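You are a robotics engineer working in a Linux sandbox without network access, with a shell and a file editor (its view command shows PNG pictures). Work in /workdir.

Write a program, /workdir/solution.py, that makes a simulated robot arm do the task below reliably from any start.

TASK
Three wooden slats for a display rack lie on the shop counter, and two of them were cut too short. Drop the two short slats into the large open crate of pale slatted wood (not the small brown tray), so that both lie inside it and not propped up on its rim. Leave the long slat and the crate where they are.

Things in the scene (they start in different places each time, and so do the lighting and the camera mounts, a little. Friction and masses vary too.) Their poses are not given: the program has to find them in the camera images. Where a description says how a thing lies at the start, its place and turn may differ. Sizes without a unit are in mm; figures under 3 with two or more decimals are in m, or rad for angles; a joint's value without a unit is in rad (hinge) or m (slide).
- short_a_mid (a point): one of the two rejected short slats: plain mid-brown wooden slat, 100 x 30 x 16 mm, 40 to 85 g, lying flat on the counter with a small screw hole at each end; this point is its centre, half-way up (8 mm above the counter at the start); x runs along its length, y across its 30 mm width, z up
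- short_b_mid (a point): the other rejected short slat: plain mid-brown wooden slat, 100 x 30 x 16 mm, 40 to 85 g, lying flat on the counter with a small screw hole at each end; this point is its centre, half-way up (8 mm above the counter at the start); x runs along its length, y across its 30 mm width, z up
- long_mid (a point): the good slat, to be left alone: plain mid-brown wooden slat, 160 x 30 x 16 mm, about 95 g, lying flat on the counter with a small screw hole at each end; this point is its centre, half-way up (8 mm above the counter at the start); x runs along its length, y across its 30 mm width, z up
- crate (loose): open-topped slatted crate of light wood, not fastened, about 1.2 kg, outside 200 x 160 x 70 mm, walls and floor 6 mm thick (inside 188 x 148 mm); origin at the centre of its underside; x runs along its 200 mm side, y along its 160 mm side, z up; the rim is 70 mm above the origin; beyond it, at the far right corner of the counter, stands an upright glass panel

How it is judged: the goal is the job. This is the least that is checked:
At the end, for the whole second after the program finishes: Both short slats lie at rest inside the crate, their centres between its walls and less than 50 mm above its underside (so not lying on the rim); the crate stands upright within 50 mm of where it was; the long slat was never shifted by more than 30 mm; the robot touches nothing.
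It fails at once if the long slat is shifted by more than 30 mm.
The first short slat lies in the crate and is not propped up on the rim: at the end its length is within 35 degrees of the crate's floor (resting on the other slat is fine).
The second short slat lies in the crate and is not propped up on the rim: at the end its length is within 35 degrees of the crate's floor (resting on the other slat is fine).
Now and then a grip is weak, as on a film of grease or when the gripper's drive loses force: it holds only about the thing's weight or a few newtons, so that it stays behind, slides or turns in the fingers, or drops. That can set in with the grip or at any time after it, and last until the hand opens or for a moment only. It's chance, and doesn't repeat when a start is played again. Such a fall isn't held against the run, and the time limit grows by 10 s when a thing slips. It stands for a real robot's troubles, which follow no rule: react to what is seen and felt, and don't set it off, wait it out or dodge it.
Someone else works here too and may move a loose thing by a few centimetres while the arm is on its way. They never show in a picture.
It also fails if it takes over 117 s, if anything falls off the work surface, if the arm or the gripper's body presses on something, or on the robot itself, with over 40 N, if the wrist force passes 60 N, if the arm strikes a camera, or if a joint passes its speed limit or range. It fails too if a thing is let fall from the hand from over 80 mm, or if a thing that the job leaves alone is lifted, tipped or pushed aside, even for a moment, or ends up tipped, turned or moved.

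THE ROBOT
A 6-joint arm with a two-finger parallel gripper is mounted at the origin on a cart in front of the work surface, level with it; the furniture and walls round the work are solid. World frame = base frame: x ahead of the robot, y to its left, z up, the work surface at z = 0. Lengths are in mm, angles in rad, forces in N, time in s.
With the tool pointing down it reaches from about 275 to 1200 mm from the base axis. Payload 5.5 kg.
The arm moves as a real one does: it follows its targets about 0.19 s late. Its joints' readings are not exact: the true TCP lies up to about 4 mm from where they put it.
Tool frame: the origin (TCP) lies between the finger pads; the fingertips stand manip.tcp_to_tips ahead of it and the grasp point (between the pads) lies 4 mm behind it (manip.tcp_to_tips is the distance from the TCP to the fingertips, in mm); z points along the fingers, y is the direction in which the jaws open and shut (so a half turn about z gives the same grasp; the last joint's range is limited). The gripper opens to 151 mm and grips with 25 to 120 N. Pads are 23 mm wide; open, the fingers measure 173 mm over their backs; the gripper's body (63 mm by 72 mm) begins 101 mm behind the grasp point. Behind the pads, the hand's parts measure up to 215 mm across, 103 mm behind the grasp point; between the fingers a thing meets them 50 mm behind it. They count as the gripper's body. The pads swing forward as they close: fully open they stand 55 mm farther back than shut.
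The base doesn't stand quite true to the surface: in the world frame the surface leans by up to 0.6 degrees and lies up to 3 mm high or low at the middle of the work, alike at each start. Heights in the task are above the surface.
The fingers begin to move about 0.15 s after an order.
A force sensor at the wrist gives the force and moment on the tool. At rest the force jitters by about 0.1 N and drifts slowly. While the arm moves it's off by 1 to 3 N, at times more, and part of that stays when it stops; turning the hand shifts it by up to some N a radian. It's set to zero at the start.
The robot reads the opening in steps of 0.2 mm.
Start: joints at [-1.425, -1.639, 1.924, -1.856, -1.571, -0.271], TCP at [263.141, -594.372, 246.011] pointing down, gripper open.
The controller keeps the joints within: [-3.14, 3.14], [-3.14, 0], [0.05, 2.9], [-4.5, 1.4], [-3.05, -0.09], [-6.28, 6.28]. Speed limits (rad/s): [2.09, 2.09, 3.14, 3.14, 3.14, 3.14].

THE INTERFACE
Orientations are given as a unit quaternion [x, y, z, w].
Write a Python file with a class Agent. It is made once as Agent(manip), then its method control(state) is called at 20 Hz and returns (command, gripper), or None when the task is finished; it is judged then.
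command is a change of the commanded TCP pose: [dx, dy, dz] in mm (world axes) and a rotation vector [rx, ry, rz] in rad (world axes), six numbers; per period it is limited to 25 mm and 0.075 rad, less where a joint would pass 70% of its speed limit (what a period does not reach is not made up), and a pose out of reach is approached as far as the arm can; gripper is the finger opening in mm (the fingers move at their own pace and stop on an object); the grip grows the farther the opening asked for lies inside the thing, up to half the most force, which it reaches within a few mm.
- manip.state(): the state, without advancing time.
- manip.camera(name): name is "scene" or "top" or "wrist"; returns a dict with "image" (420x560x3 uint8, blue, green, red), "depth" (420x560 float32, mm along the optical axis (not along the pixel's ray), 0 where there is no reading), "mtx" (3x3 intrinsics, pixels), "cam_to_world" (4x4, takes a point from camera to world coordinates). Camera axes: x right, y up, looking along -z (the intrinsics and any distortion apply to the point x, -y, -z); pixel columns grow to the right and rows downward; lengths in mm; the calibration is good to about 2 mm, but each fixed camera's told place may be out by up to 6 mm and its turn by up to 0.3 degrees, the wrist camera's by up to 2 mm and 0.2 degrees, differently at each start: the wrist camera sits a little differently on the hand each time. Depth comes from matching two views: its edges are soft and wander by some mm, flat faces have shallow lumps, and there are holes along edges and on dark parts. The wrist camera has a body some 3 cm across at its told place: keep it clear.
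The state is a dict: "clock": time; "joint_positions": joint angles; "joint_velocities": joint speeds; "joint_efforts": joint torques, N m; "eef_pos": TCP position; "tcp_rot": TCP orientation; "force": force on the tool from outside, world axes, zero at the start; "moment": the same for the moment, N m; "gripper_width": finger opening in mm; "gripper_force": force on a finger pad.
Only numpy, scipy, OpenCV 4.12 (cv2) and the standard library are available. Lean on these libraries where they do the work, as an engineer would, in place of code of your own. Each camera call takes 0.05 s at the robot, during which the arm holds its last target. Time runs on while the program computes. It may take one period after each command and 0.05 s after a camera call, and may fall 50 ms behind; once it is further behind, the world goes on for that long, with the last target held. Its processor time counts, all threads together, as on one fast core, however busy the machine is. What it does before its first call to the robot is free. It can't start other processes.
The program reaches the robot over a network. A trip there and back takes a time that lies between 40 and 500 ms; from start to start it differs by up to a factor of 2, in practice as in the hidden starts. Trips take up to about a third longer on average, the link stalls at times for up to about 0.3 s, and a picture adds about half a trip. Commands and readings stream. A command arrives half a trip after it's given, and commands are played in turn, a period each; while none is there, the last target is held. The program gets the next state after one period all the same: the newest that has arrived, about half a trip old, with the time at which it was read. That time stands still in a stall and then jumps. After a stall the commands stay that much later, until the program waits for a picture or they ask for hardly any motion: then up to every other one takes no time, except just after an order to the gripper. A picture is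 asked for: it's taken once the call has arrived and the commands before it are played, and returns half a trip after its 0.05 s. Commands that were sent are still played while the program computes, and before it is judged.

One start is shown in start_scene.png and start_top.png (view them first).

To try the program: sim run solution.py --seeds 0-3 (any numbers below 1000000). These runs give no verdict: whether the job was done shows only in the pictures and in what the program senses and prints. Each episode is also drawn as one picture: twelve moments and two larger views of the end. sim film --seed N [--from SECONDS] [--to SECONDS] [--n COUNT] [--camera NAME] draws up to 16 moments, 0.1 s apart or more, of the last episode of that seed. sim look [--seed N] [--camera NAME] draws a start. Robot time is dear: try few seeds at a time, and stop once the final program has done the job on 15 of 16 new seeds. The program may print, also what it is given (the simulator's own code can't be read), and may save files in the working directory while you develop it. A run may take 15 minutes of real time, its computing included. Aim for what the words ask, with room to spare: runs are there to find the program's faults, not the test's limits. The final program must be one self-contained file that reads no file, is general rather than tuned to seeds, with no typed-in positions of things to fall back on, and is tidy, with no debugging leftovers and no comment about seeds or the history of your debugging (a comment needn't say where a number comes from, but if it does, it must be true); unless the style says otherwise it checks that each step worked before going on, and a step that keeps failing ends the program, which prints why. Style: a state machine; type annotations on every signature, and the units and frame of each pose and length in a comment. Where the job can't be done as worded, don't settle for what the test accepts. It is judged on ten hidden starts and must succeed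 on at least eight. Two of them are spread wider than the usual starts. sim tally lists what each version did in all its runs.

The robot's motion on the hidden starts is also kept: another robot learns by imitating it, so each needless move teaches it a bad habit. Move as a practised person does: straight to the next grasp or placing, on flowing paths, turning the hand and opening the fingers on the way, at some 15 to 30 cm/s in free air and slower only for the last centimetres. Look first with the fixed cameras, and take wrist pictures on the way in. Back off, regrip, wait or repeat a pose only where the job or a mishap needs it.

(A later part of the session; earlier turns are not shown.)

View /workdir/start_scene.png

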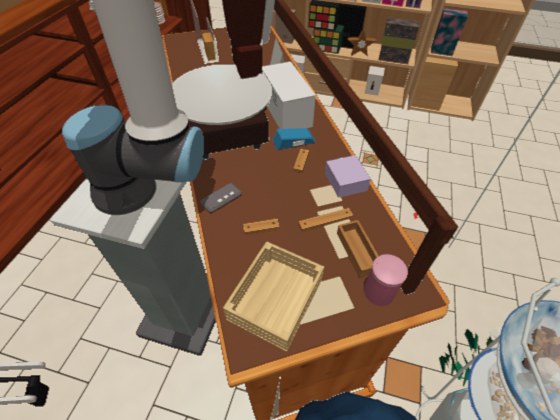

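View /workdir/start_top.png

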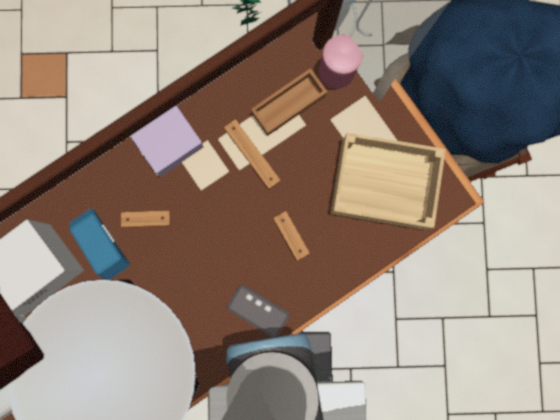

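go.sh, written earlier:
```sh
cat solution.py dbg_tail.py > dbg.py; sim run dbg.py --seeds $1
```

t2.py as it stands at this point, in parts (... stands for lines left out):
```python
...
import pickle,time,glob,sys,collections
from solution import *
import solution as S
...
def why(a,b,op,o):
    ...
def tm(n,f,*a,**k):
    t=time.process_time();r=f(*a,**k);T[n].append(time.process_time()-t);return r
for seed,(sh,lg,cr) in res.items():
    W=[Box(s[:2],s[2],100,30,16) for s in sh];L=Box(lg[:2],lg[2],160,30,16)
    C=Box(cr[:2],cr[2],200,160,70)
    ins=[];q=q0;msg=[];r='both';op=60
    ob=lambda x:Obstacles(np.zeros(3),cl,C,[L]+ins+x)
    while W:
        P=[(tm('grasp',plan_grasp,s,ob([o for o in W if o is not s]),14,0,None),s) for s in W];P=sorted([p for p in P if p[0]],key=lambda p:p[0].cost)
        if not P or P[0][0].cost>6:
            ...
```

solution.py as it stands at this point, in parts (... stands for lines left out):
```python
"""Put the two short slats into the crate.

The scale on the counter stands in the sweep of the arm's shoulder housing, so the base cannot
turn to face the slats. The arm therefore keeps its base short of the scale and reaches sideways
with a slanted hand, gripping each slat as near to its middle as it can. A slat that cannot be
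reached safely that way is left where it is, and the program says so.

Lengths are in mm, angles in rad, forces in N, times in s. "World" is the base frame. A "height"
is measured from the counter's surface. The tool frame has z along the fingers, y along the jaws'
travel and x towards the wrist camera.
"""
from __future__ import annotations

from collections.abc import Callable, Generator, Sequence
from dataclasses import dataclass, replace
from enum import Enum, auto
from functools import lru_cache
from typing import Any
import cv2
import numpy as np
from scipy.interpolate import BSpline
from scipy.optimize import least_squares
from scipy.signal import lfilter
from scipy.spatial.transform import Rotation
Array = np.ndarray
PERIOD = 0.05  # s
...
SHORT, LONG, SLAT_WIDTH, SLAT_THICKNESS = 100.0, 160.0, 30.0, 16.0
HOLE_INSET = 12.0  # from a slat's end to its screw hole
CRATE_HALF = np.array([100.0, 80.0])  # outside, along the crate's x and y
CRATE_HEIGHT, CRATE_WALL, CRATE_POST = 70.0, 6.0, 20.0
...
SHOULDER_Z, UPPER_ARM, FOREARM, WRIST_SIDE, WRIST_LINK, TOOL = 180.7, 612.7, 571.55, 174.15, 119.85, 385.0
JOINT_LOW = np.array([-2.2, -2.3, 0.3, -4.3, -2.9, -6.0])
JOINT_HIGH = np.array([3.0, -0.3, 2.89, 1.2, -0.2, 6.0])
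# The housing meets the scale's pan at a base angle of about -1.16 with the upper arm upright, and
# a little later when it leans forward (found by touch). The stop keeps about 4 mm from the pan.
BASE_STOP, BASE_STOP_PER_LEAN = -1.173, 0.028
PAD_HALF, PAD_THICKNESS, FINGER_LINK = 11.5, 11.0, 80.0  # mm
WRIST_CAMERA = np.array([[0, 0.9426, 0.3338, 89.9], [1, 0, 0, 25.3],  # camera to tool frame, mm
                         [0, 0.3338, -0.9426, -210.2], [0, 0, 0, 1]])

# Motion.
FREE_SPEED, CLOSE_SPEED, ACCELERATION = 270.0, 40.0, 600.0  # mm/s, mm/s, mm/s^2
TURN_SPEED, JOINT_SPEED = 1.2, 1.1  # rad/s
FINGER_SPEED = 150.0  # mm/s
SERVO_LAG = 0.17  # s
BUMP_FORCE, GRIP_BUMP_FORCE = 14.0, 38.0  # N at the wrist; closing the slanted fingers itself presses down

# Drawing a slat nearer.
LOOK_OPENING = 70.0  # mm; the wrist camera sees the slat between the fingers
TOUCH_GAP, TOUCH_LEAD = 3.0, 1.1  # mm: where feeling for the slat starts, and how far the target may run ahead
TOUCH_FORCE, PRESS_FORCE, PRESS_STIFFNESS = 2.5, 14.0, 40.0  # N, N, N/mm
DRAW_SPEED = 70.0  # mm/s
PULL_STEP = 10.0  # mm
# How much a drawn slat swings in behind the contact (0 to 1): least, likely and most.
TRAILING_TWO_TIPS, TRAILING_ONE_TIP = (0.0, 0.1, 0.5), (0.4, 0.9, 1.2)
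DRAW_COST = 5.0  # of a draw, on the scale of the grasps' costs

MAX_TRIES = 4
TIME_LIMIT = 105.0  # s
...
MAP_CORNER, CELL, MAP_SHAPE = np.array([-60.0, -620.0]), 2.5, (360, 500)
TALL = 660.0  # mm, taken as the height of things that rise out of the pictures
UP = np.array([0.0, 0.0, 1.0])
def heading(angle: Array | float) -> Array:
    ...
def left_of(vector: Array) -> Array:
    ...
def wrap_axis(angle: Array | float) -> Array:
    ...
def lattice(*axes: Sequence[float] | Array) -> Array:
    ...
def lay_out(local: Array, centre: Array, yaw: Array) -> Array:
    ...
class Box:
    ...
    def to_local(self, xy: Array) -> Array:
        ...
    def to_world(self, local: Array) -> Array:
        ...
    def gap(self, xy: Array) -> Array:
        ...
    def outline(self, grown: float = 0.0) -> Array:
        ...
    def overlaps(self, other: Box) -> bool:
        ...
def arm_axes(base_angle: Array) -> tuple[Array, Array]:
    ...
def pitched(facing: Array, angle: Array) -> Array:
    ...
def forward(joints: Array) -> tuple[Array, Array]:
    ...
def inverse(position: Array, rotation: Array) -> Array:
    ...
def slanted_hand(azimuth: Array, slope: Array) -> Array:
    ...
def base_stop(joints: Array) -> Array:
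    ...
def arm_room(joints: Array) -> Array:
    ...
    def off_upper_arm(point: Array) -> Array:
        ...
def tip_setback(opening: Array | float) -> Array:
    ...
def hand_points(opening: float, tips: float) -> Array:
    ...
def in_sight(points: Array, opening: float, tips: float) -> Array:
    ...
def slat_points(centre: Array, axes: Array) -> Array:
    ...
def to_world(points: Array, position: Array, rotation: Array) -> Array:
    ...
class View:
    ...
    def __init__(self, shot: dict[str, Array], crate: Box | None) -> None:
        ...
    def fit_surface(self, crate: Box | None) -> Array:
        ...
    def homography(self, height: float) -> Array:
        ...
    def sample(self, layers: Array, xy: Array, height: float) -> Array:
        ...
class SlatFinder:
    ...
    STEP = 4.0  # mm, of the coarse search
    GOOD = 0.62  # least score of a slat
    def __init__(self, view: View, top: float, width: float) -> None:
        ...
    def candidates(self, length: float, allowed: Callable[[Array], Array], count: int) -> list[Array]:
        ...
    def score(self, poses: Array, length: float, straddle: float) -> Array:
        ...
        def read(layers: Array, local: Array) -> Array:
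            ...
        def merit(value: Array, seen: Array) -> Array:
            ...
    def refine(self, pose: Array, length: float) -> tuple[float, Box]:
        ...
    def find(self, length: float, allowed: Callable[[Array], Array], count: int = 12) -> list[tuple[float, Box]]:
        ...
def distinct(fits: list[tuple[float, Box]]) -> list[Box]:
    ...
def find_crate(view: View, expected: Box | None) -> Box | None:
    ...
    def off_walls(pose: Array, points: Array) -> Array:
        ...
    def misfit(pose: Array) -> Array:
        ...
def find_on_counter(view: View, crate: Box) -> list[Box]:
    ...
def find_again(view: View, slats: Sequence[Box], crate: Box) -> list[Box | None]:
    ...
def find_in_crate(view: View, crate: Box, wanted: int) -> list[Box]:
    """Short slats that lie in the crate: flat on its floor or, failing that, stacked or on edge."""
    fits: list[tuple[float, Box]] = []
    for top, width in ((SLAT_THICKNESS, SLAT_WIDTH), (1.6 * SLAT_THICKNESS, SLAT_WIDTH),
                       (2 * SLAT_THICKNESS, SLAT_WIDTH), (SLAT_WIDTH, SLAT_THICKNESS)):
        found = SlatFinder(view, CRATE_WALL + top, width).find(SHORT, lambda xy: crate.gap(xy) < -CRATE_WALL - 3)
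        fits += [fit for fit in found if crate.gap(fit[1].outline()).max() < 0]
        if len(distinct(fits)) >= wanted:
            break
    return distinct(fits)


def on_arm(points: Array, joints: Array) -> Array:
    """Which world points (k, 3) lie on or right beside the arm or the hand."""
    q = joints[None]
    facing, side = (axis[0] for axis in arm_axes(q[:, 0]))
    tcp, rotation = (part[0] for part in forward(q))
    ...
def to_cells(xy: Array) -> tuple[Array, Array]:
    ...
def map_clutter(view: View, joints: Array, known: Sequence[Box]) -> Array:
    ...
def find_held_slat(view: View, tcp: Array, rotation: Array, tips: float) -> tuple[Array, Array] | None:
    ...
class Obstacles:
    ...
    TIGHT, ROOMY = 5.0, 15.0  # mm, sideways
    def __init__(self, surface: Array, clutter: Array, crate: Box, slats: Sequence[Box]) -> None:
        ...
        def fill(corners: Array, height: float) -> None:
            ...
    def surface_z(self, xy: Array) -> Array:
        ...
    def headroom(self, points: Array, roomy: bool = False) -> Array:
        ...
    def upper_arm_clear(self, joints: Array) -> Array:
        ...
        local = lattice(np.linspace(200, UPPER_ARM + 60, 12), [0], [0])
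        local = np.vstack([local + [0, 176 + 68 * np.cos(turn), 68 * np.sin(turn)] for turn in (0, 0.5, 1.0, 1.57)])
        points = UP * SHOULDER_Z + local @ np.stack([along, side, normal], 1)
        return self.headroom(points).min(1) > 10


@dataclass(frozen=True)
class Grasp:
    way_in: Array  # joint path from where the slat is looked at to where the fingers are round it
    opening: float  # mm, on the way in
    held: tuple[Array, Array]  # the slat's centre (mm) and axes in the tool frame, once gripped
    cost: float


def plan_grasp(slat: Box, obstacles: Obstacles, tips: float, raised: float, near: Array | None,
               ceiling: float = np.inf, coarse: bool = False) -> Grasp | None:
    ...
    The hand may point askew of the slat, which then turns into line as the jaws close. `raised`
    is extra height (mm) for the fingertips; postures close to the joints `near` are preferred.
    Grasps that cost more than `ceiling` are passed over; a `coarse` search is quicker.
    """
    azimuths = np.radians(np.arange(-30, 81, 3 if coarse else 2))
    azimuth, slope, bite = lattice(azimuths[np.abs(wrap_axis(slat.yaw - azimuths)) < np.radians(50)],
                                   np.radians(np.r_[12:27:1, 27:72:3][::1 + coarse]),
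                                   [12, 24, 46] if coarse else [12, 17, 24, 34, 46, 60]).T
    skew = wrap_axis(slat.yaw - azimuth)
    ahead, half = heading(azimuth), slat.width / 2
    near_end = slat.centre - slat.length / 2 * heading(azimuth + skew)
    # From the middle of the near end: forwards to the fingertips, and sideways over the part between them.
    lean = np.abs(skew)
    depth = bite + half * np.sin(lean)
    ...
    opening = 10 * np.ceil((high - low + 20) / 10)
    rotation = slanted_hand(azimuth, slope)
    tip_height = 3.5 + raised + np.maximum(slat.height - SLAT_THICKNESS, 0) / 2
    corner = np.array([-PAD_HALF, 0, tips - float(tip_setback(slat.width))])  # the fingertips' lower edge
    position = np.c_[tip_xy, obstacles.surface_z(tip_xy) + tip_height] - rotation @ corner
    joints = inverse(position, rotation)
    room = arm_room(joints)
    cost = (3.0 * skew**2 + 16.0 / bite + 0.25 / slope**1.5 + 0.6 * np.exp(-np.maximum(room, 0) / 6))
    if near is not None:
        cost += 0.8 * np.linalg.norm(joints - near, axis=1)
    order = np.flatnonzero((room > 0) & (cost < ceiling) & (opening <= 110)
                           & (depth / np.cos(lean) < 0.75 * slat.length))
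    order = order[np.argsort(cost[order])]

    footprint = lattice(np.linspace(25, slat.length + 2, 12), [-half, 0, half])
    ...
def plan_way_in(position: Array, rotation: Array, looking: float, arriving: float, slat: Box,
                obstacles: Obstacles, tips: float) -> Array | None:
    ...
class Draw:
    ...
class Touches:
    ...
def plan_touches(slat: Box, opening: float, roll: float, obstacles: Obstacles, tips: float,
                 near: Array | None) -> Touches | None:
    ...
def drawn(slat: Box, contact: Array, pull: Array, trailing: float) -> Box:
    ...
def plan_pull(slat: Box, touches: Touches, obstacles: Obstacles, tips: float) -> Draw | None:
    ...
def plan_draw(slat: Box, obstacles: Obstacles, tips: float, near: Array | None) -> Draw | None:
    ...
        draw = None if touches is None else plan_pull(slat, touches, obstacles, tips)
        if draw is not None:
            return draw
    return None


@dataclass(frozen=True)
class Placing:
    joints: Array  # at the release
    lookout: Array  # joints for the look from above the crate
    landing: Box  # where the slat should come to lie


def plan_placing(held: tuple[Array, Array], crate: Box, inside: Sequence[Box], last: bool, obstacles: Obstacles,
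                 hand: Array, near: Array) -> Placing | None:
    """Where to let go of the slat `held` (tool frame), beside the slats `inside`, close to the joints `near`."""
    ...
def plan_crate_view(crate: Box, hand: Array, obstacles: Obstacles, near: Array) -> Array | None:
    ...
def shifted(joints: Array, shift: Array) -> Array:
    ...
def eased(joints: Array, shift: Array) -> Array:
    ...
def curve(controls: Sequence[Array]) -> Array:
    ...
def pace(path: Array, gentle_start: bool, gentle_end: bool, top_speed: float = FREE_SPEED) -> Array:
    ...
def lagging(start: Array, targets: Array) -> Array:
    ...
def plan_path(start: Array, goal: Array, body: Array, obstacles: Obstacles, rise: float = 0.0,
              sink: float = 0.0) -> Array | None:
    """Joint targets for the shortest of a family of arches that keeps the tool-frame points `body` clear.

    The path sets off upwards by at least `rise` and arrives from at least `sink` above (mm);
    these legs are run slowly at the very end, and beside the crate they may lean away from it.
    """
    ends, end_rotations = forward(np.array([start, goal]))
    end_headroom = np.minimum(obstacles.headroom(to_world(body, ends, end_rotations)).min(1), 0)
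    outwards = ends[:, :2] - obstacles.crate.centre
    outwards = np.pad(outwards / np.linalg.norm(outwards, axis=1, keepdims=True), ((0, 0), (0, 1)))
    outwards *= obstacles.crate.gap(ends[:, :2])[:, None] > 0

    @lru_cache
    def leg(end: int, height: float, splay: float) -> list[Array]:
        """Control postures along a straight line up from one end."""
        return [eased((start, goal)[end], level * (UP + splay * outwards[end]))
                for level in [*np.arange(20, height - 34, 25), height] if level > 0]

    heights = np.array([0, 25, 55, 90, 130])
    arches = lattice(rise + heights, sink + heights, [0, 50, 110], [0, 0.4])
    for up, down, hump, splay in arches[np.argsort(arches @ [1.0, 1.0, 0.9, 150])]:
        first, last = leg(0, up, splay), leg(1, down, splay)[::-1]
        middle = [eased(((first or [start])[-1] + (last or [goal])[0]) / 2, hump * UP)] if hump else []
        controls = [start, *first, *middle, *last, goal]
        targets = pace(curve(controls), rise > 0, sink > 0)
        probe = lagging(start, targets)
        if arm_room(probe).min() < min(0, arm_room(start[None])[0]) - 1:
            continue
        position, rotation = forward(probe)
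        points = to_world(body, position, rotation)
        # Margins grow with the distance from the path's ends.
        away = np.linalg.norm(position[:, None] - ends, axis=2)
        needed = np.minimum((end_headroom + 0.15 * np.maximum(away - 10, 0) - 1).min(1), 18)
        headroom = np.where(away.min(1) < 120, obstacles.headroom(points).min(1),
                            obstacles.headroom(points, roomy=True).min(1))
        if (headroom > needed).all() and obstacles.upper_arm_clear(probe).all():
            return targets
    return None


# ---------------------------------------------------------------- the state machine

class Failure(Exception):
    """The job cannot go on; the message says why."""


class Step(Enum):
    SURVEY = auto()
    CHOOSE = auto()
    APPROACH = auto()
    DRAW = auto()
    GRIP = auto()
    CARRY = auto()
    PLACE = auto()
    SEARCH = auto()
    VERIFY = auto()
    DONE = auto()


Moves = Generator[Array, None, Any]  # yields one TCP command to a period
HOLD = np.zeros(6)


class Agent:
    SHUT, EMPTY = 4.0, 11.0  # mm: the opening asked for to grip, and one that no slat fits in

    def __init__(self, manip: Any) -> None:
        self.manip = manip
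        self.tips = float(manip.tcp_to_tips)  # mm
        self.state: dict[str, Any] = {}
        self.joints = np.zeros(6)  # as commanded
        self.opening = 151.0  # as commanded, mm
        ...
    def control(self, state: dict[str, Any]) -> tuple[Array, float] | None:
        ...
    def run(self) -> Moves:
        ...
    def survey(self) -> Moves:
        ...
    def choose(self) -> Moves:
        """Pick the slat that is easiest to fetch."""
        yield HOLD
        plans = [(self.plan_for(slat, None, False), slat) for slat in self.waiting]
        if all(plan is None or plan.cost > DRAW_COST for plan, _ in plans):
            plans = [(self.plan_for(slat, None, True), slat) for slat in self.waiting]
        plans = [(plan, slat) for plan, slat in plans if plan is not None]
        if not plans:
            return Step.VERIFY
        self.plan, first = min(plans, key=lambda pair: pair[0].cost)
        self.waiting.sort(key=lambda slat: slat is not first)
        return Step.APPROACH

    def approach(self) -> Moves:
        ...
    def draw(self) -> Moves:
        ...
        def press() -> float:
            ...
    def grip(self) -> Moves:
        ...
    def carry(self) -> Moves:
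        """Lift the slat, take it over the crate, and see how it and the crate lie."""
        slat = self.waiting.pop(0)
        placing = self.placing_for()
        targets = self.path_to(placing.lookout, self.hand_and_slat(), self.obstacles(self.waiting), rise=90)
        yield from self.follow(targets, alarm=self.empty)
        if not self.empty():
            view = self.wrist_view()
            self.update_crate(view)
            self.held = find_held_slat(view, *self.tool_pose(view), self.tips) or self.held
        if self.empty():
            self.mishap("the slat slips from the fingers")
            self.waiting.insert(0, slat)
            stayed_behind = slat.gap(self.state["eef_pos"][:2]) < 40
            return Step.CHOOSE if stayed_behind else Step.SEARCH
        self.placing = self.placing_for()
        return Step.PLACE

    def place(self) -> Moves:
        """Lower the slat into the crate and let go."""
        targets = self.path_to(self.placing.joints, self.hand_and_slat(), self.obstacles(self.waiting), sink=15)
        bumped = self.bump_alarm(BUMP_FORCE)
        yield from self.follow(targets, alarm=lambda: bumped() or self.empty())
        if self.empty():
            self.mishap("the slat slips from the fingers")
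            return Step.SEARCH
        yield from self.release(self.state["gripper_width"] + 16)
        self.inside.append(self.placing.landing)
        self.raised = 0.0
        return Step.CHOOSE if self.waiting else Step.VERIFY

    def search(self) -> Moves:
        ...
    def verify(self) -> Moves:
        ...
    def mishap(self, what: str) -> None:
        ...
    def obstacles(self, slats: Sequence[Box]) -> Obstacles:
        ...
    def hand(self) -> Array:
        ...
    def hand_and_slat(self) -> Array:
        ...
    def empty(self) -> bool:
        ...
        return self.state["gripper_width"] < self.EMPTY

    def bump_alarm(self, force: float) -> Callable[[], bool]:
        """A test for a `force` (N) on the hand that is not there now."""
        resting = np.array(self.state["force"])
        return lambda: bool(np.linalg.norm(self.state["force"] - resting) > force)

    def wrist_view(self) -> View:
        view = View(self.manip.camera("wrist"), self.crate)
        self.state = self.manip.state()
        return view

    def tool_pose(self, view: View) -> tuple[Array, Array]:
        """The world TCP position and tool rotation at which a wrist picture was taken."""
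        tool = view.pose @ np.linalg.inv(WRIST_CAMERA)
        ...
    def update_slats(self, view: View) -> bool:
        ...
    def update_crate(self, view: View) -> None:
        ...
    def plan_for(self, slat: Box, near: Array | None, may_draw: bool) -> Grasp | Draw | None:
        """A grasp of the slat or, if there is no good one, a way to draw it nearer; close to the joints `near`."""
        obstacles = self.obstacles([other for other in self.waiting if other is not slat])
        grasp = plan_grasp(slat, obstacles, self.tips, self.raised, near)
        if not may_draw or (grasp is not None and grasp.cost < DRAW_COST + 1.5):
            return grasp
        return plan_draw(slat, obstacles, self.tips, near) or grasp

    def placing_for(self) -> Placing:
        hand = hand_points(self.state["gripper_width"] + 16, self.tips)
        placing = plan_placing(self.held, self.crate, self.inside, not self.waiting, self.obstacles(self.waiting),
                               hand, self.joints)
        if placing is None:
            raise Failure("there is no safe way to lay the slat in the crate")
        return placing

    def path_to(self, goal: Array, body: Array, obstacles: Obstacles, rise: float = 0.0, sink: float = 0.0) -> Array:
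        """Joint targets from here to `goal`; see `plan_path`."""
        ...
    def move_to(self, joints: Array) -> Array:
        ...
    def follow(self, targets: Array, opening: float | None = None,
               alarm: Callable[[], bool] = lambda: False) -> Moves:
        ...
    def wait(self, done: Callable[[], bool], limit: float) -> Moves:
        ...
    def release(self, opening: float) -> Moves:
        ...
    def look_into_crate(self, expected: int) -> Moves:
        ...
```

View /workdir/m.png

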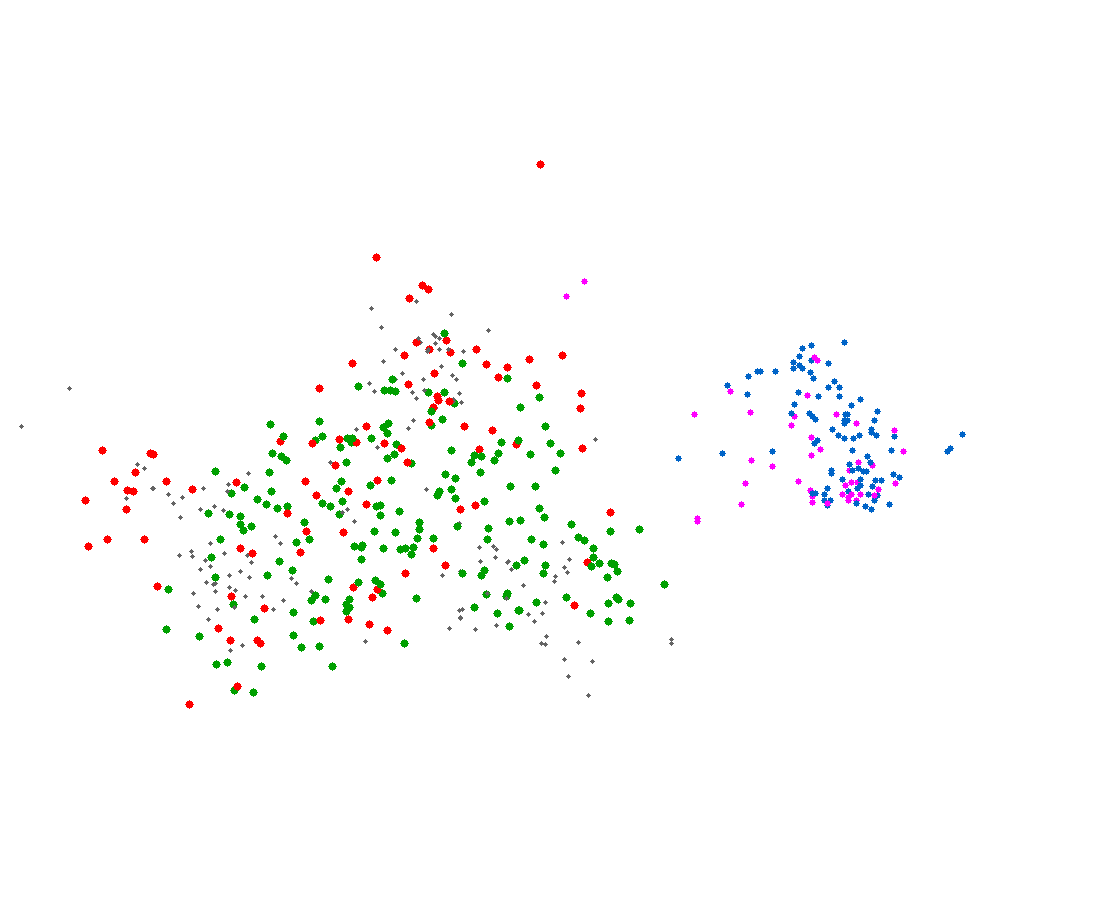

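```bash
cd /workdir && python3 - <<'E'
s=open('solution.py').read()
def rep(a,b):
    global s
    assert s.count(a)==1,a
    s=s.replace(a,b)
rep('''with a slanted hand, gripping each slat as near to its middle as it can. A slat that cannot be
reached safely that way is left where it is, and the program says so.
''','''with a slanted hand, gripping each slat as near to its middle as it can. A slat that lies just too
far for that is first drawn nearer with the fingertips. One that cannot be reached safely either
way is left where it is, and the program says so.
''')
rep('''    def wrist_view(self) -> View:
''','''    def wrist_view(self) -> View:
        """A wrist picture, taken once the commands sent so far are played; the state is read afresh."""
''')
rep('''    def placing_for(self) -> Placing:
        hand = hand_points(self.state["gripper_width"] + 16, self.tips)
        placing = plan_placing(self.held, self.crate, self.inside, not self.waiting, self.obstacles(self.waiting),
                               hand, self.joints)
''','''    def placing_for(self, held: tuple[Array, Array], others: Sequence[Box]) -> Placing:
        """Where to let go of a slat `held` so (tool frame, mm), with the `others` still on the counter."""
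        hand = hand_points(SLAT_WIDTH + self.LET_GO, self.tips)
        placing = plan_placing(held, self.crate, self.inside, not others, self.obstacles(others), hand, self.joints)
''')
rep("        placing = self.placing_for()\n        targets","        placing = self.placing_for(self.held, self.waiting)\n        targets")
rep("self.placing = self.placing_for()","self.placing = self.placing_for(self.held, self.waiting)")
rep('self.release(self.state["gripper_width"] + 16)','self.release(self.state["gripper_width"] + self.LET_GO)')
rep('''and one that no slat fits in
''','''and one that no slat fits in
    LET_GO = 16.0  # mm, by which the fingers open in the crate
''')
rep('''        self.waiting.sort(key=lambda slat: slat is not first)
''','''        self.waiting.sort(key=lambda slat: slat is not first)
        if isinstance(self.plan, Grasp):  # pick up nothing that cannot be put down
            self.placing = self.placing_for(self.plan.held, self.waiting[1:])
''')
rep('''class Placing:
''','''class Placing:
    """How a slat is laid in the crate."""
''')
rep('''class Grasp:
''','''class Grasp:
    """How a slat is gripped where it lies."""
''')
rep("WRIST_CAMERA = np.array([[0, 0.9426","WRIST_CAMERA = np.array([[0, 0.9426")
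rep("PULL_STEP = 10.0  # mm","PULL_STEP = 10.0  # mm, in which a pull is planned")
open('solution.py','w').write(s)
E
python3 -m pyflakes solution.py; awk 'length>120' solution.py; sim run solution.py --seeds 1006-1009
```

```text
seed 1006: ran (43.66 s, 3.38 s of it while the program computed)
  peaks (forces smoothed over 0.04 s; joint_speed as a share of its limit): {'wrist_N': 32.85, 'joint_speed': 0.34}; upsets: ['short_a was moved 27 mm at 4.3 s']
  printed:
    35.4 s: a slat is seen neither lying in the crate nor on the counter.
    37.6 s: a slat is seen neither lying in the crate nor on the counter.
    39.9 s: a slat is seen neither lying in the crate nor on the counter.
    Stopped in VERIFY: a slat is seen neither lying in the crate nor on the counter, 4 times.
seed 1007: ran (51.92 s, 2.26 s of it while the program computed)
  peaks (forces smoothed over 0.04 s; joint_speed as a share of its limit): {'wrist_N': 25.62, 'joint_speed': 0.45}; upsets: ['short_a was moved 19 mm at 4.5 s']
  printed:
    7.8 s: the slat slips from the fingers.
    Done: both short slats lie in the crate.
seed 1008: ran (40.98 s, 2.52 s of it while the program computed)
  peaks (forces smoothed over 0.04 s; joint_speed as a share of its limit): {'wrist_N': 23.29, 'joint_speed': 0.43}; upsets: ['short_a was moved 19 mm at 4.4 s']
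  printed:
    Done: both short slats lie in the crate.
seed 1009: ran (23.42 s, 1.38 s of it while the program computed)
  peaks (forces smoothed over 0.04 s; joint_speed as a share of its limit): {'wrist_N': 21.87, 'joint_speed': 0.36}; upsets: ['short_a was moved 32 mm at 4.7 s']
  printed:
    Done: both short slats lie in the crate.
seed 1006 drawn, picture: /workdir/pics/film_34_1006.png
seed 1007 drawn, picture: /workdir/pics/film_34_1007.png
seed 1008 drawn, picture: /workdir/pics/film_34_1008.png
seed 1009 drawn, picture: /workdir/pics/film_34_1009.png
4 run
```

View /workdir/pics/film_34_1006.png

View /workdir/pics/film_34_1007.png

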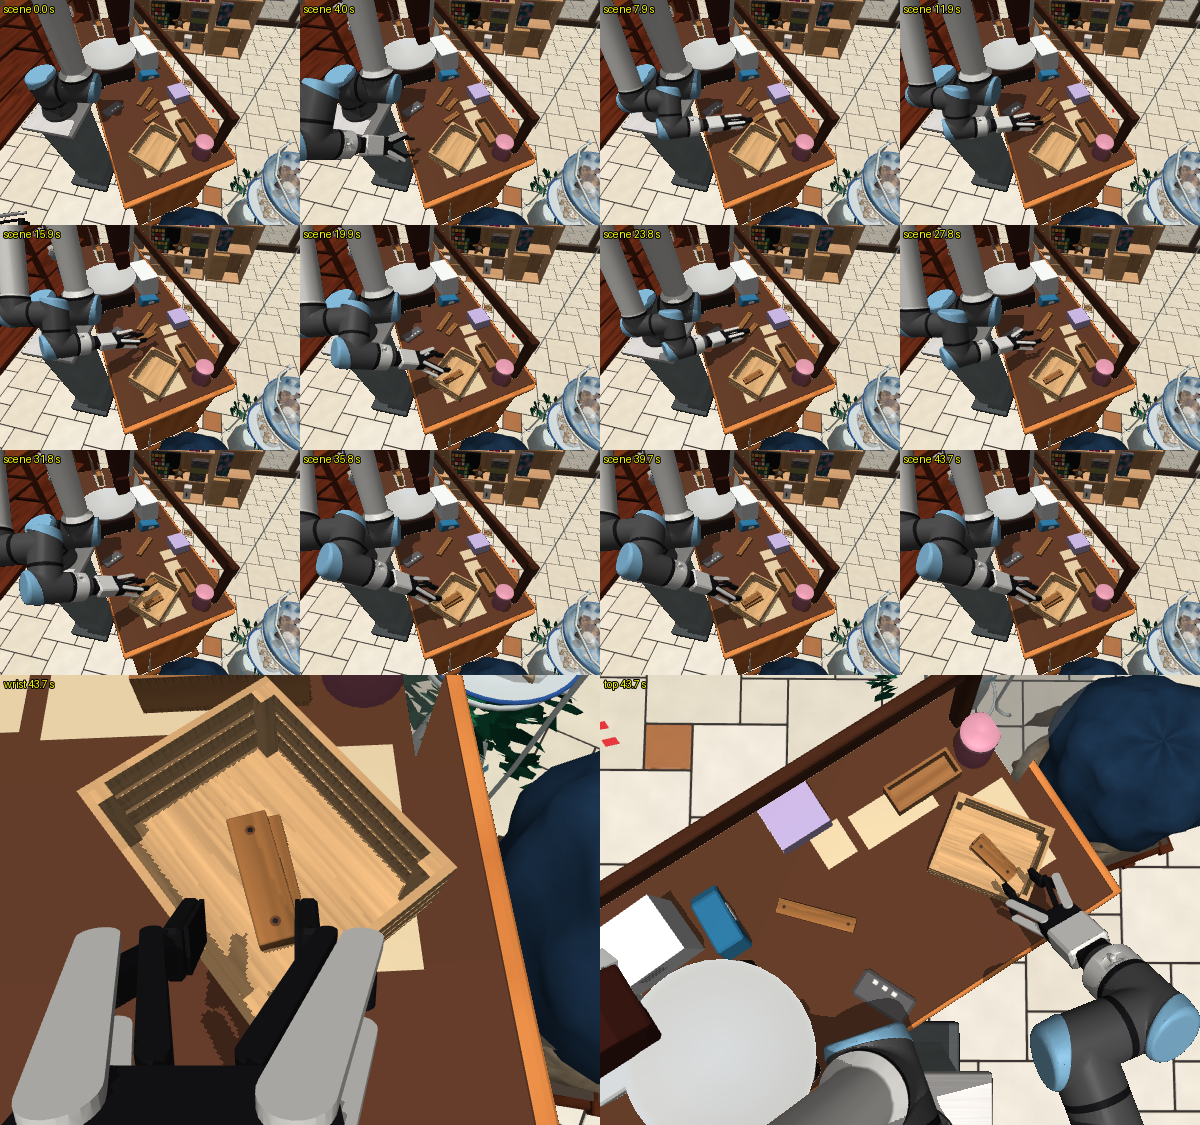

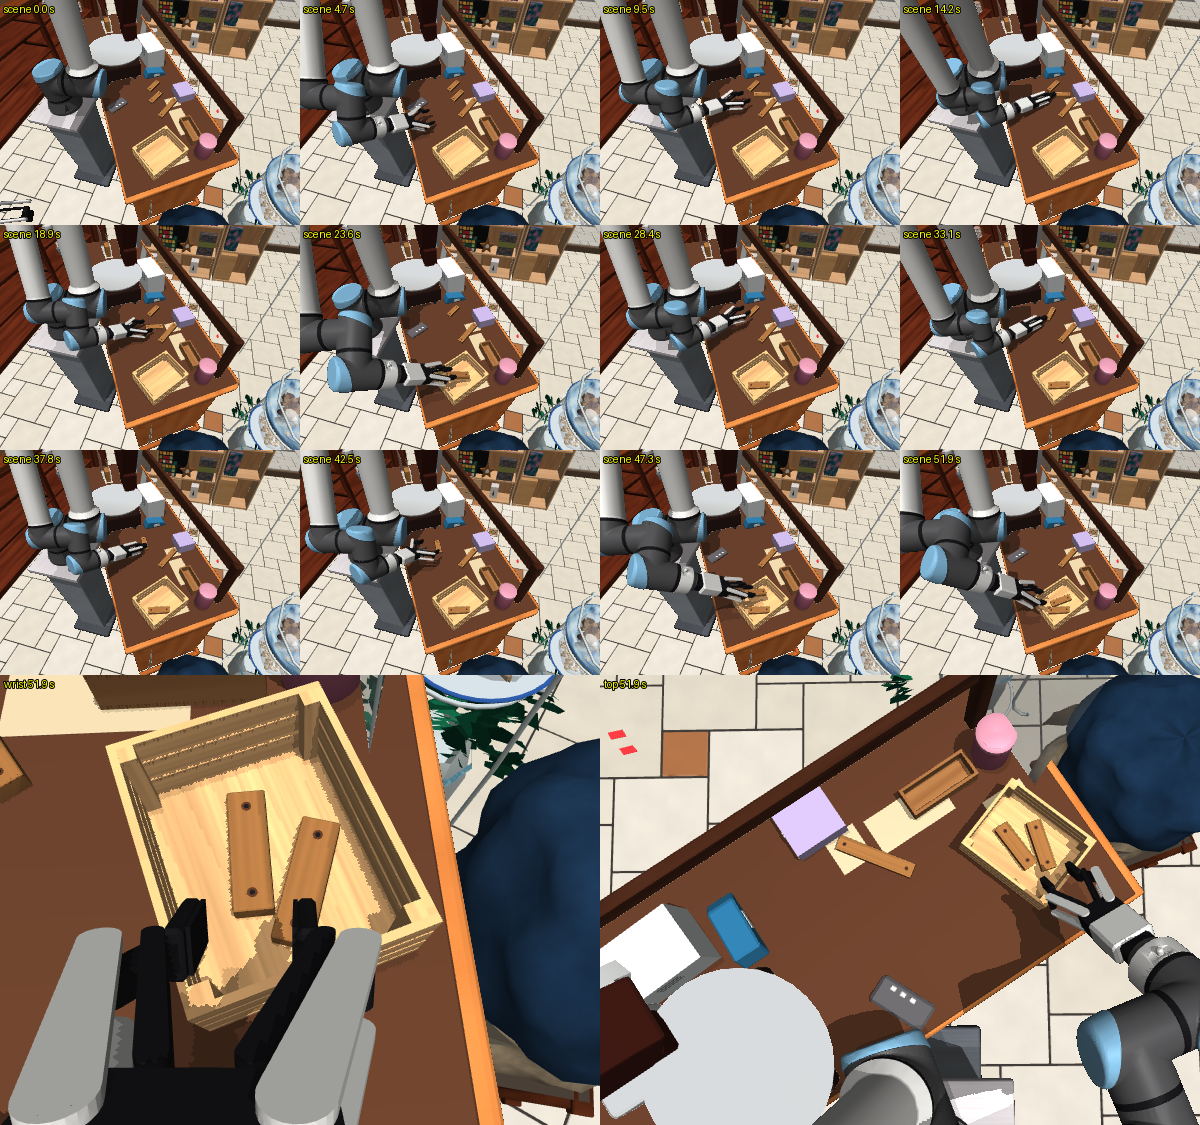

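```bash
cd /workdir && sim tally | tail -3; sim film --seed 1007 --from 5.5 --to 9.5 --n 16 --camera wrist
```

```text
version 12, dbg.py: 3 runs, on seeds 1000-1001,1005; peak wrist force 45 N, highest fall 14 mm, largest shift of a thing to be left alone 0 mm
version 13, dbg.py: 1 runs, on seeds 1005; peak wrist force 0 N, highest fall 0 mm, largest shift of a thing to be left alone 0 mm
version 14, solution.py as it stands: 4 runs, on seeds 1006-1009; peak wrist force 33 N, highest fall 20 mm, largest shift of a thing to be left alone 0 mm
picture: /workdir/pics/part_7_1007.png
```

View /workdir/pics/part_7_1007.png

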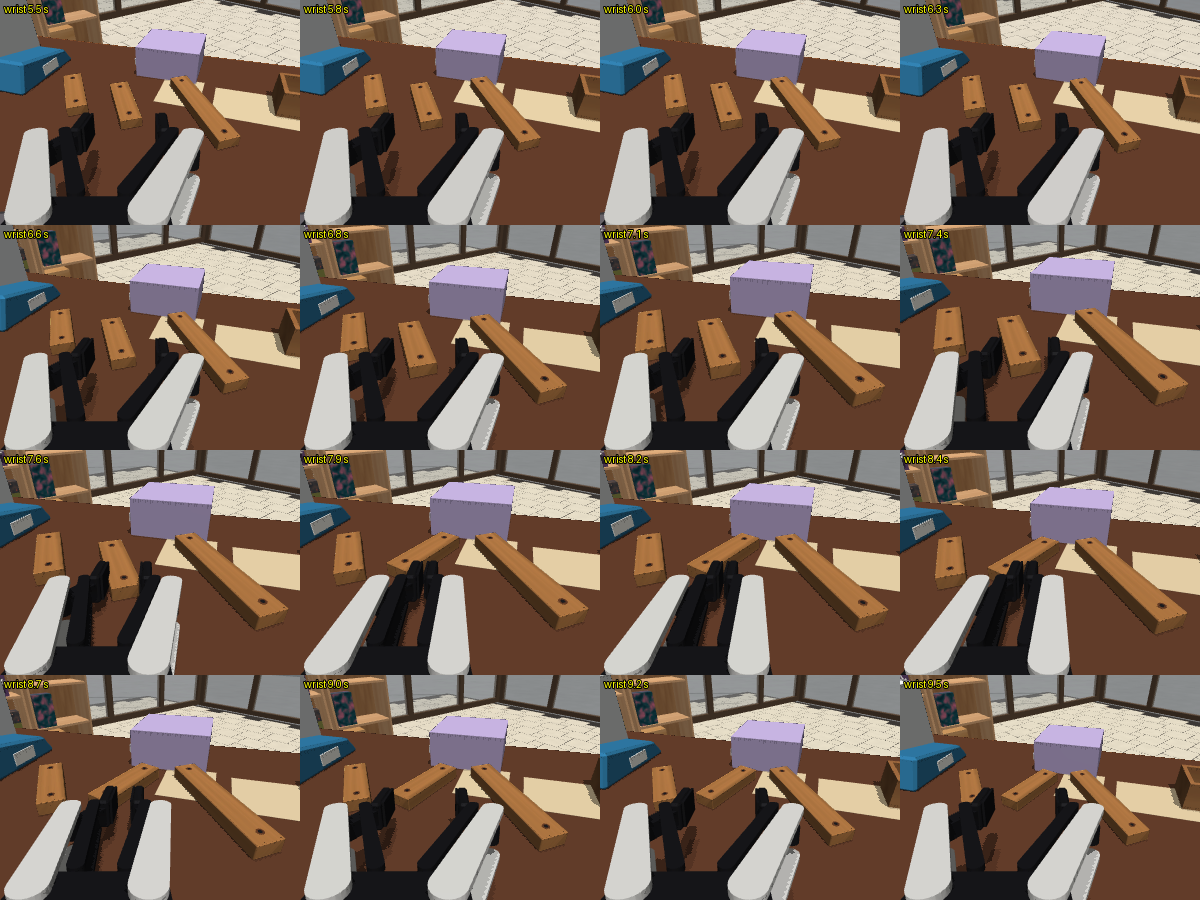

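```bash
cd /workdir && python3 - <<'E'
s=open('solution.py').read()
def rep(a,b):
    global s
    assert s.count(a)==1,a
    s=s.replace(a,b)
rep('''    cost = (3.0 * skew**2 + 16.0 / bite + 0.25 / slope**1.5 + 0.6 * np.exp(-np.maximum(room, 0) / 6))
''','''    # A shallow bite is a last resort: the jaws may squeeze the slat out forwards.
    cost = (3.0 * skew**2 + 16.0 / bite + (16.0 / bite)**4 + 0.25 / slope**1.5
            + 0.6 * np.exp(-np.maximum(room, 0) / 6))
''')
rep("[12, 24, 46] if coarse","[17, 24, 46] if coarse")
rep('''        if len(distinct(fits)) >= wanted:
            break
    return distinct(fits)
''','''        if len(distinct(fits)) >= wanted:
            break
    slats = distinct(fits)
    if len(slats) == 1 and slats[0].width == SLAT_WIDTH:
        spine = slats[0].to_world(lattice(np.linspace(-0.4, 0.4, 9) * SHORT, [0]))
        heights = view.sample(view.height, spine[None], slats[0].height)
        if np.mean(np.abs(heights - CRATE_WALL - 2 * SLAT_THICKNESS) < 6) > 0.7:  # it lies on the other, hiding it
            slats.append(replace(slats[0], height=CRATE_WALL + SLAT_THICKNESS))
    return slats
''')
open('solution.py','w').write(s)
E
export OMP_NUM_THREADS=1 OPENBLAS_NUM_THREADS=1; sed -i 's/P\[0\]\[0\].cost>6:/P[0][0].cost>6.5:/' t2.py; python3 t2.py | tail -1 & bash go.sh 1006-1007; wait
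```

View /workdir/pics/film_34_1008.png

View /workdir/pics/film_34_1009.png

```text
seed 1006: ran (37.55 s, 2.37 s of it while the program computed)
  peaks (forces smoothed over 0.04 s; joint_speed as a share of its limit): {'wrist_N': 22.07, 'joint_speed': 0.34}; upsets: ['short_a was moved 27 mm at 4.3 s']
  printed:
    1.57 approach [ 263. -595.  246.] az -141 e 90 room 60 w 151 gf 0 [([531.0, 39.0], 51), ([514.0, 135.0], 69)] in []    
    6.84 draw [531.   1.  40.] az 36 e 24 room 22 w 0 gf 0 [([562.0, 33.0], 50), ([518.0, 133.0], 68)] in []  long [464.  191.   74.9] pull [-49.  -9.  -0.] cost 8.5
    11.41 approach [482.  -8.  36.] az 36 e 24 room 16 w 0 gf 3 [([513.0, 23.0], 49), ([518.0, 133.0], 68)] in []    
    13.88 grip [495.   0.  24.] az 42 e 27 room 34 w 60 gf 0 [([512.0, 24.0], 51), ([518.0, 134.0], 68)] in []  long [463.5 190.7  74.9]  cost 2.1
    14.83 carry [495.   0.  24.] az 42 e 27 room 34 w 29 gf 44 [([512.0, 24.0], 51), ([518.0, 134.0], 68)] in []    
    17.23 place [ 554. -191.  135.] az 30 e 40 room 16 w 25 gf 63 [([518.0, 134.0], 68)] in [] held [-2. -0. 31.] [0.47 0.03 0.88] plan [ 5. -0. 35.]   
    18.82 approach [ 564. -174.   73.] az 30 e 40 room 7 w 41 gf 0 [([518.0, 134.0], 68)] in [([584.0, -162.0], 28, 22.0)]    
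    22.73 draw [497.  95.  39.] az 45 e 21 room 11 w 0 gf 0 [([518.0, 134.0], 68)] in [([584.0, -162.0], 28, 22.0)]  long [463.9 189.6  75.6] pull [-17. -47.   0.] cost 9.3
    27.12 approach [480.  48.  34.] az 45 e 21 room 40 w -0 gf 6 [([500.0, 87.0], 68)] in [([584.0, -162.0], 28, 22.0)]    
    29.54 grip [493.  61.  23.] az 48 e 24 room 12 w 70 gf 0 [([500.0, 87.0], 69)] in [([584.0, -162.0], 28, 22.0)]  long [463.1 191.1  74.4]  cost 2.7
    30.42 carry [493.  61.  23.] az 48 e 24 room 12 w 29 gf 56 [([500.0, 87.0], 69)] in [([584.0, -162.0], 28, 22.0)]    
    33.08 place [ 546. -194.  139.] az 40 e 40 room 13 w 29 gf 58 [] in [([584.0, -162.0], 28, 22.0)] held [-1. -5. 29.] [ 0.41 -0.14  0.9 ] plan [ 4. -0. 37.]   
    34.64 verify [ 561. -175.   77.] az 40 e 40 room 3 w 38 gf 0 [] in [([584.0, -162.0], 28, 22.0), ([574.0, -158.0], 48, 22.0)]  long [463.1 191.1  74.4]  
    Done: both short slats lie in the crate.
    data/r3712907130.pkl
seed 1007: ran (56.79 s, 2.81 s of it while the program computed)
  peaks (forces smoothed over 0.04 s; joint_speed as a share of its limit): {'wrist_N': 28.84, 'joint_speed': 0.38}; upsets: ['short_a was moved 19 mm at 4.5 s']
  printed:
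    1.58 approach [ 263. -595.  246.] az -135 e 90 room 60 w 151 gf 0 [([499.0, 163.0], 65), ([463.0, 254.0], 69)] in []    
    6.78 draw [491. 142.  38.] az 48 e 13 room 8 w 1 gf 0 [([512.0, 183.0], 65), ([468.0, 258.0], 68)] in []  long [589.8 104.3  67.5] pull [-32. -38.   0.] cost 9.4
    11.15 approach [458. 103.  33.] az 48 e 13 room 17 w -0 gf 7 [([480.0, 144.0], 65), ([468.0, 258.0], 68)] in []    
    13.93 grip [476. 126.  23.] az 50 e 21 room 6 w 70 gf 0 [([480.0, 144.0], 67), ([468.0, 258.0], 68)] in []  long [589.8 104.3  67.5]  cost 2.6
    14.78 carry [476. 126.  23.] az 50 e 21 room 6 w 27 gf 54 [([480.0, 144.0], 67), ([468.0, 258.0], 68)] in []    
    17.90 place [ 578. -237.  140.] az 30 e 40 room 12 w 27 gf 60 [([468.0, 258.0], 68)] in [] held [-4. -1. 21.] [ 0.4  -0.02  0.92] plan [-0. -0. 28.]   
    19.53 approach [ 595. -226.   73.] az 30 e 40 room 3 w 40 gf 0 [([468.0, 258.0], 68)] in [([606.0, -218.0], 31, 22.0)]    
    23.80 draw [435. 210.  36.] az 58 e 11 room 1 w 10 gf 0 [([468.0, 258.0], 68)] in [([606.0, -218.0], 31, 22.0)]  long [588.8 104.7  67. ] pull [  41. -113.    0.] cost 13.5
    29.02 approach [476.  97.  32.] az 58 e 11 room 6 w 0 gf 0 [([506.0, 147.0], 72)] in [([606.0, -218.0], 31, 22.0)]    
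    31.88 draw [465. 155.  38.] az 53 e 15 room 7 w 12 gf 0 [([451.0, 194.0], 125)] in [([606.0, -218.0], 31, 22.0)]  long [589.7 104.2  67. ] pull [-43. -25.   0.] cost 16.1
    36.47 approach [422. 130.  33.] az 53 e 15 room 1 w 0 gf 5 [([410.0, 170.0], 121)] in [([606.0, -218.0], 31, 22.0)]    
    39.40 draw [424. 131.  39.] az 57 e 24 room 18 w 16 gf 0 [([409.0, 168.0], 124)] in [([606.0, -218.0], 31, 22.0)]  long [590.  104.9  67. ] pull [   0. -120.    0.] cost 13.1
    45.15 approach [424.  11.  34.] az 57 e 24 room 49 w 0 gf 12 [([410.0, 49.0], 121)] in [([606.0, -218.0], 31, 22.0)]    
    47.44 grip [421.  32.  24.] az 74 e 20 room 1 w 90 gf 0 [([410.0, 48.0], 122)] in [([606.0, -218.0], 31, 22.0)]  long [589.9 105.3  67.5]  cost 5.7
    48.39 carry [421.  32.  24.] az 74 e 20 room 1 w 33 gf 45 [([410.0, 48.0], 122)] in [([606.0, -218.0], 31, 22.0)]    
    50.96 place [ 559. -206.  137.] az 50 e 33 room 12 w 31 gf 55 [] in [([606.0, -218.0], 31, 22.0)] held [ -3. -11.  32.] [ 0.32 -0.33  0.89] plan [ 5.  0. 45.]   
    53.56 verify [ 577. -194.   78.] az 10 e 40 room 3 w 40 gf 0 [] in [([606.0, -218.0], 31, 22.0), ([597.0, -180.0], 30, 22.0)]  long [589.9 105.3  67.5]  
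    Done: both short slats lie in the crate.
    data/r3723532851.pkl
seed 1006 drawn, picture: /workdir/pics/film_36_1006.png
seed 1007 drawn, picture: /workdir/pics/film_36_1007.png
2 run
Counter({'both': 94, 'unreach1': 39, 'unreach2': 6, 'place': 1}) {'grasp': (np.float64(0.02), 0.14), 'p1': (np.float64(0.03), 0.26), 'p2': (np.float64(0.01), 0.09), 'place': (np.float64(0.03), 0.04), 'p3': (np.float64(0.01), 0.18), 'p4': (np.float64(0.0), 0.01), 'draw': (np.float64(0.22), 0.99)}
```

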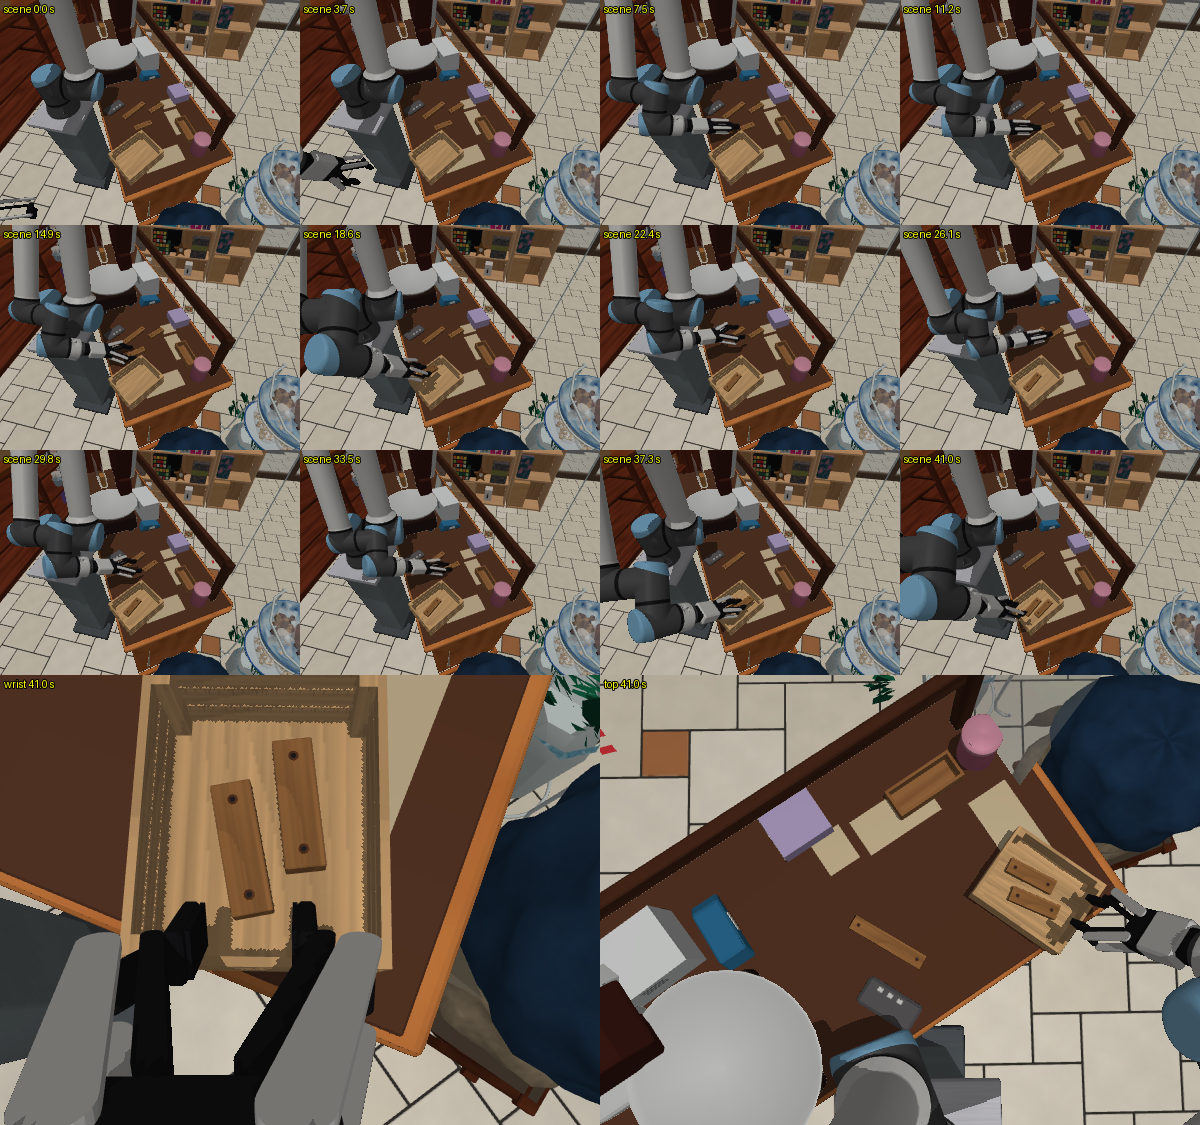

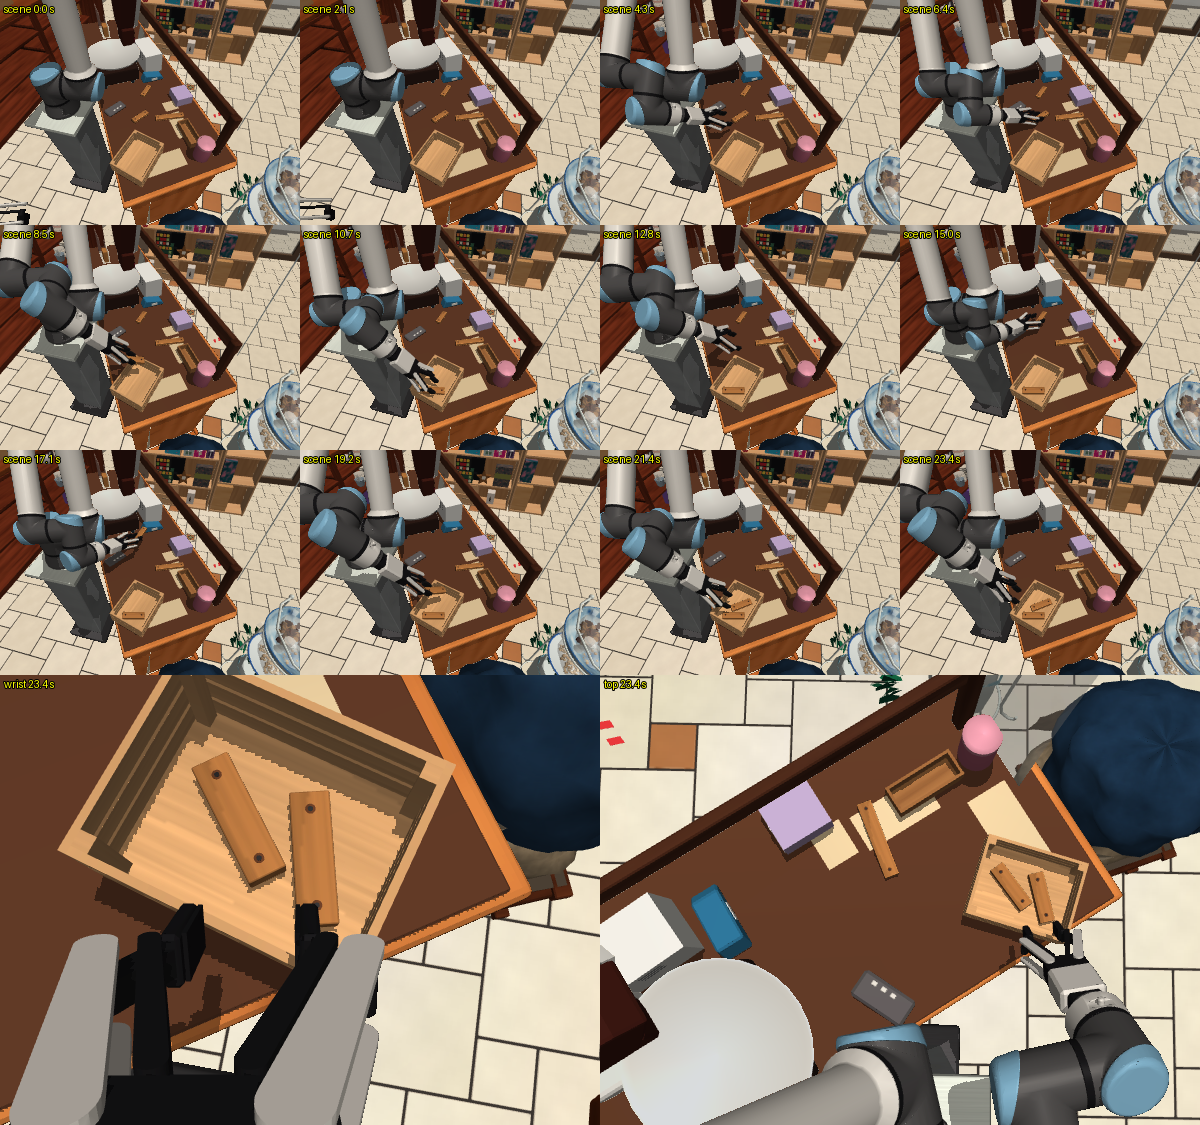

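```bash
cd /workdir && sim run solution.py --seeds 1010-1015; sim tally | tail -2
```

```text
seed 1010: ran (23.93 s, 1.04 s of it while the program computed)
  peaks (forces smoothed over 0.04 s; joint_speed as a share of its limit): {'wrist_N': 14.64, 'joint_speed': 0.37}
  printed:
    Done: both short slats lie in the crate.
seed 1011: ran (33.38 s, 1.55 s of it while the program computed)
  peaks (forces smoothed over 0.04 s; joint_speed as a share of its limit): {'wrist_N': 22.82, 'joint_speed': 0.41}; upsets: ['short_a was moved 32 mm at 4.5 s']
  printed:
    Done: both short slats lie in the crate.
seed 1012: ran (32.14 s, 1.67 s of it while the program computed)
  peaks (forces smoothed over 0.04 s; joint_speed as a share of its limit): {'wrist_N': 22.74, 'joint_speed': 0.42}
  printed:
    Done: both short slats lie in the crate.
seed 1013: ran (13.72 s, 0.61 s of it while the program computed)
  peaks (forces smoothed over 0.04 s; joint_speed as a share of its limit): {'wrist_N': 15.1, 'joint_speed': 0.35}; upsets: ['short_a was moved 30 mm at 4.3 s']
  printed:
    Stopped in VERIFY: 1 of 2 slats in the crate; no safe grasp at (626, 96) mm, because the scale keeps the base from turning that way.
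seed 1014: ran (38.06 s, 2.45 s of it while the program computed)
  peaks (forces smoothed over 0.04 s; joint_speed as a share of its limit): {'wrist_N': 24.97, 'joint_speed': 0.43}
  printed:
    Done: both short slats lie in the crate.
seed 1015: ran (42.94 s, 2.77 s of it while the program computed)
  peaks (forces smoothed over 0.04 s; joint_speed as a share of its limit): {'wrist_N': 24.93, 'joint_speed': 0.44}; upsets: ['short_a was moved 29 mm at 4.7 s']
  printed:
    15.2 s: the slat slips from the fingers.
    Done: both short slats lie in the crate.
seed 1010 drawn, picture: /workdir/pics/film_42_1010.png
seed 1011 drawn, picture: /workdir/pics/film_42_1011.png
seed 1012 drawn, picture: /workdir/pics/film_42_1012.png
seed 1013 drawn, picture: /workdir/pics/film_42_1013.png
seed 1014 drawn, picture: /workdir/pics/film_42_1014.png
seed 1015 drawn, picture: /workdir/pics/film_42_1015.png
6 run
version 15, dbg.py: 2 runs, on seeds 1006-1007; peak wrist force 29 N, highest fall 13 mm, largest shift of a thing to be left alone 0 mm
version 16, solution.py as it stands: 6 runs, on seeds 1010-1015; peak wrist force 25 N, highest fall 28 mm, largest shift of a thing to be left alone 0 mm
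```

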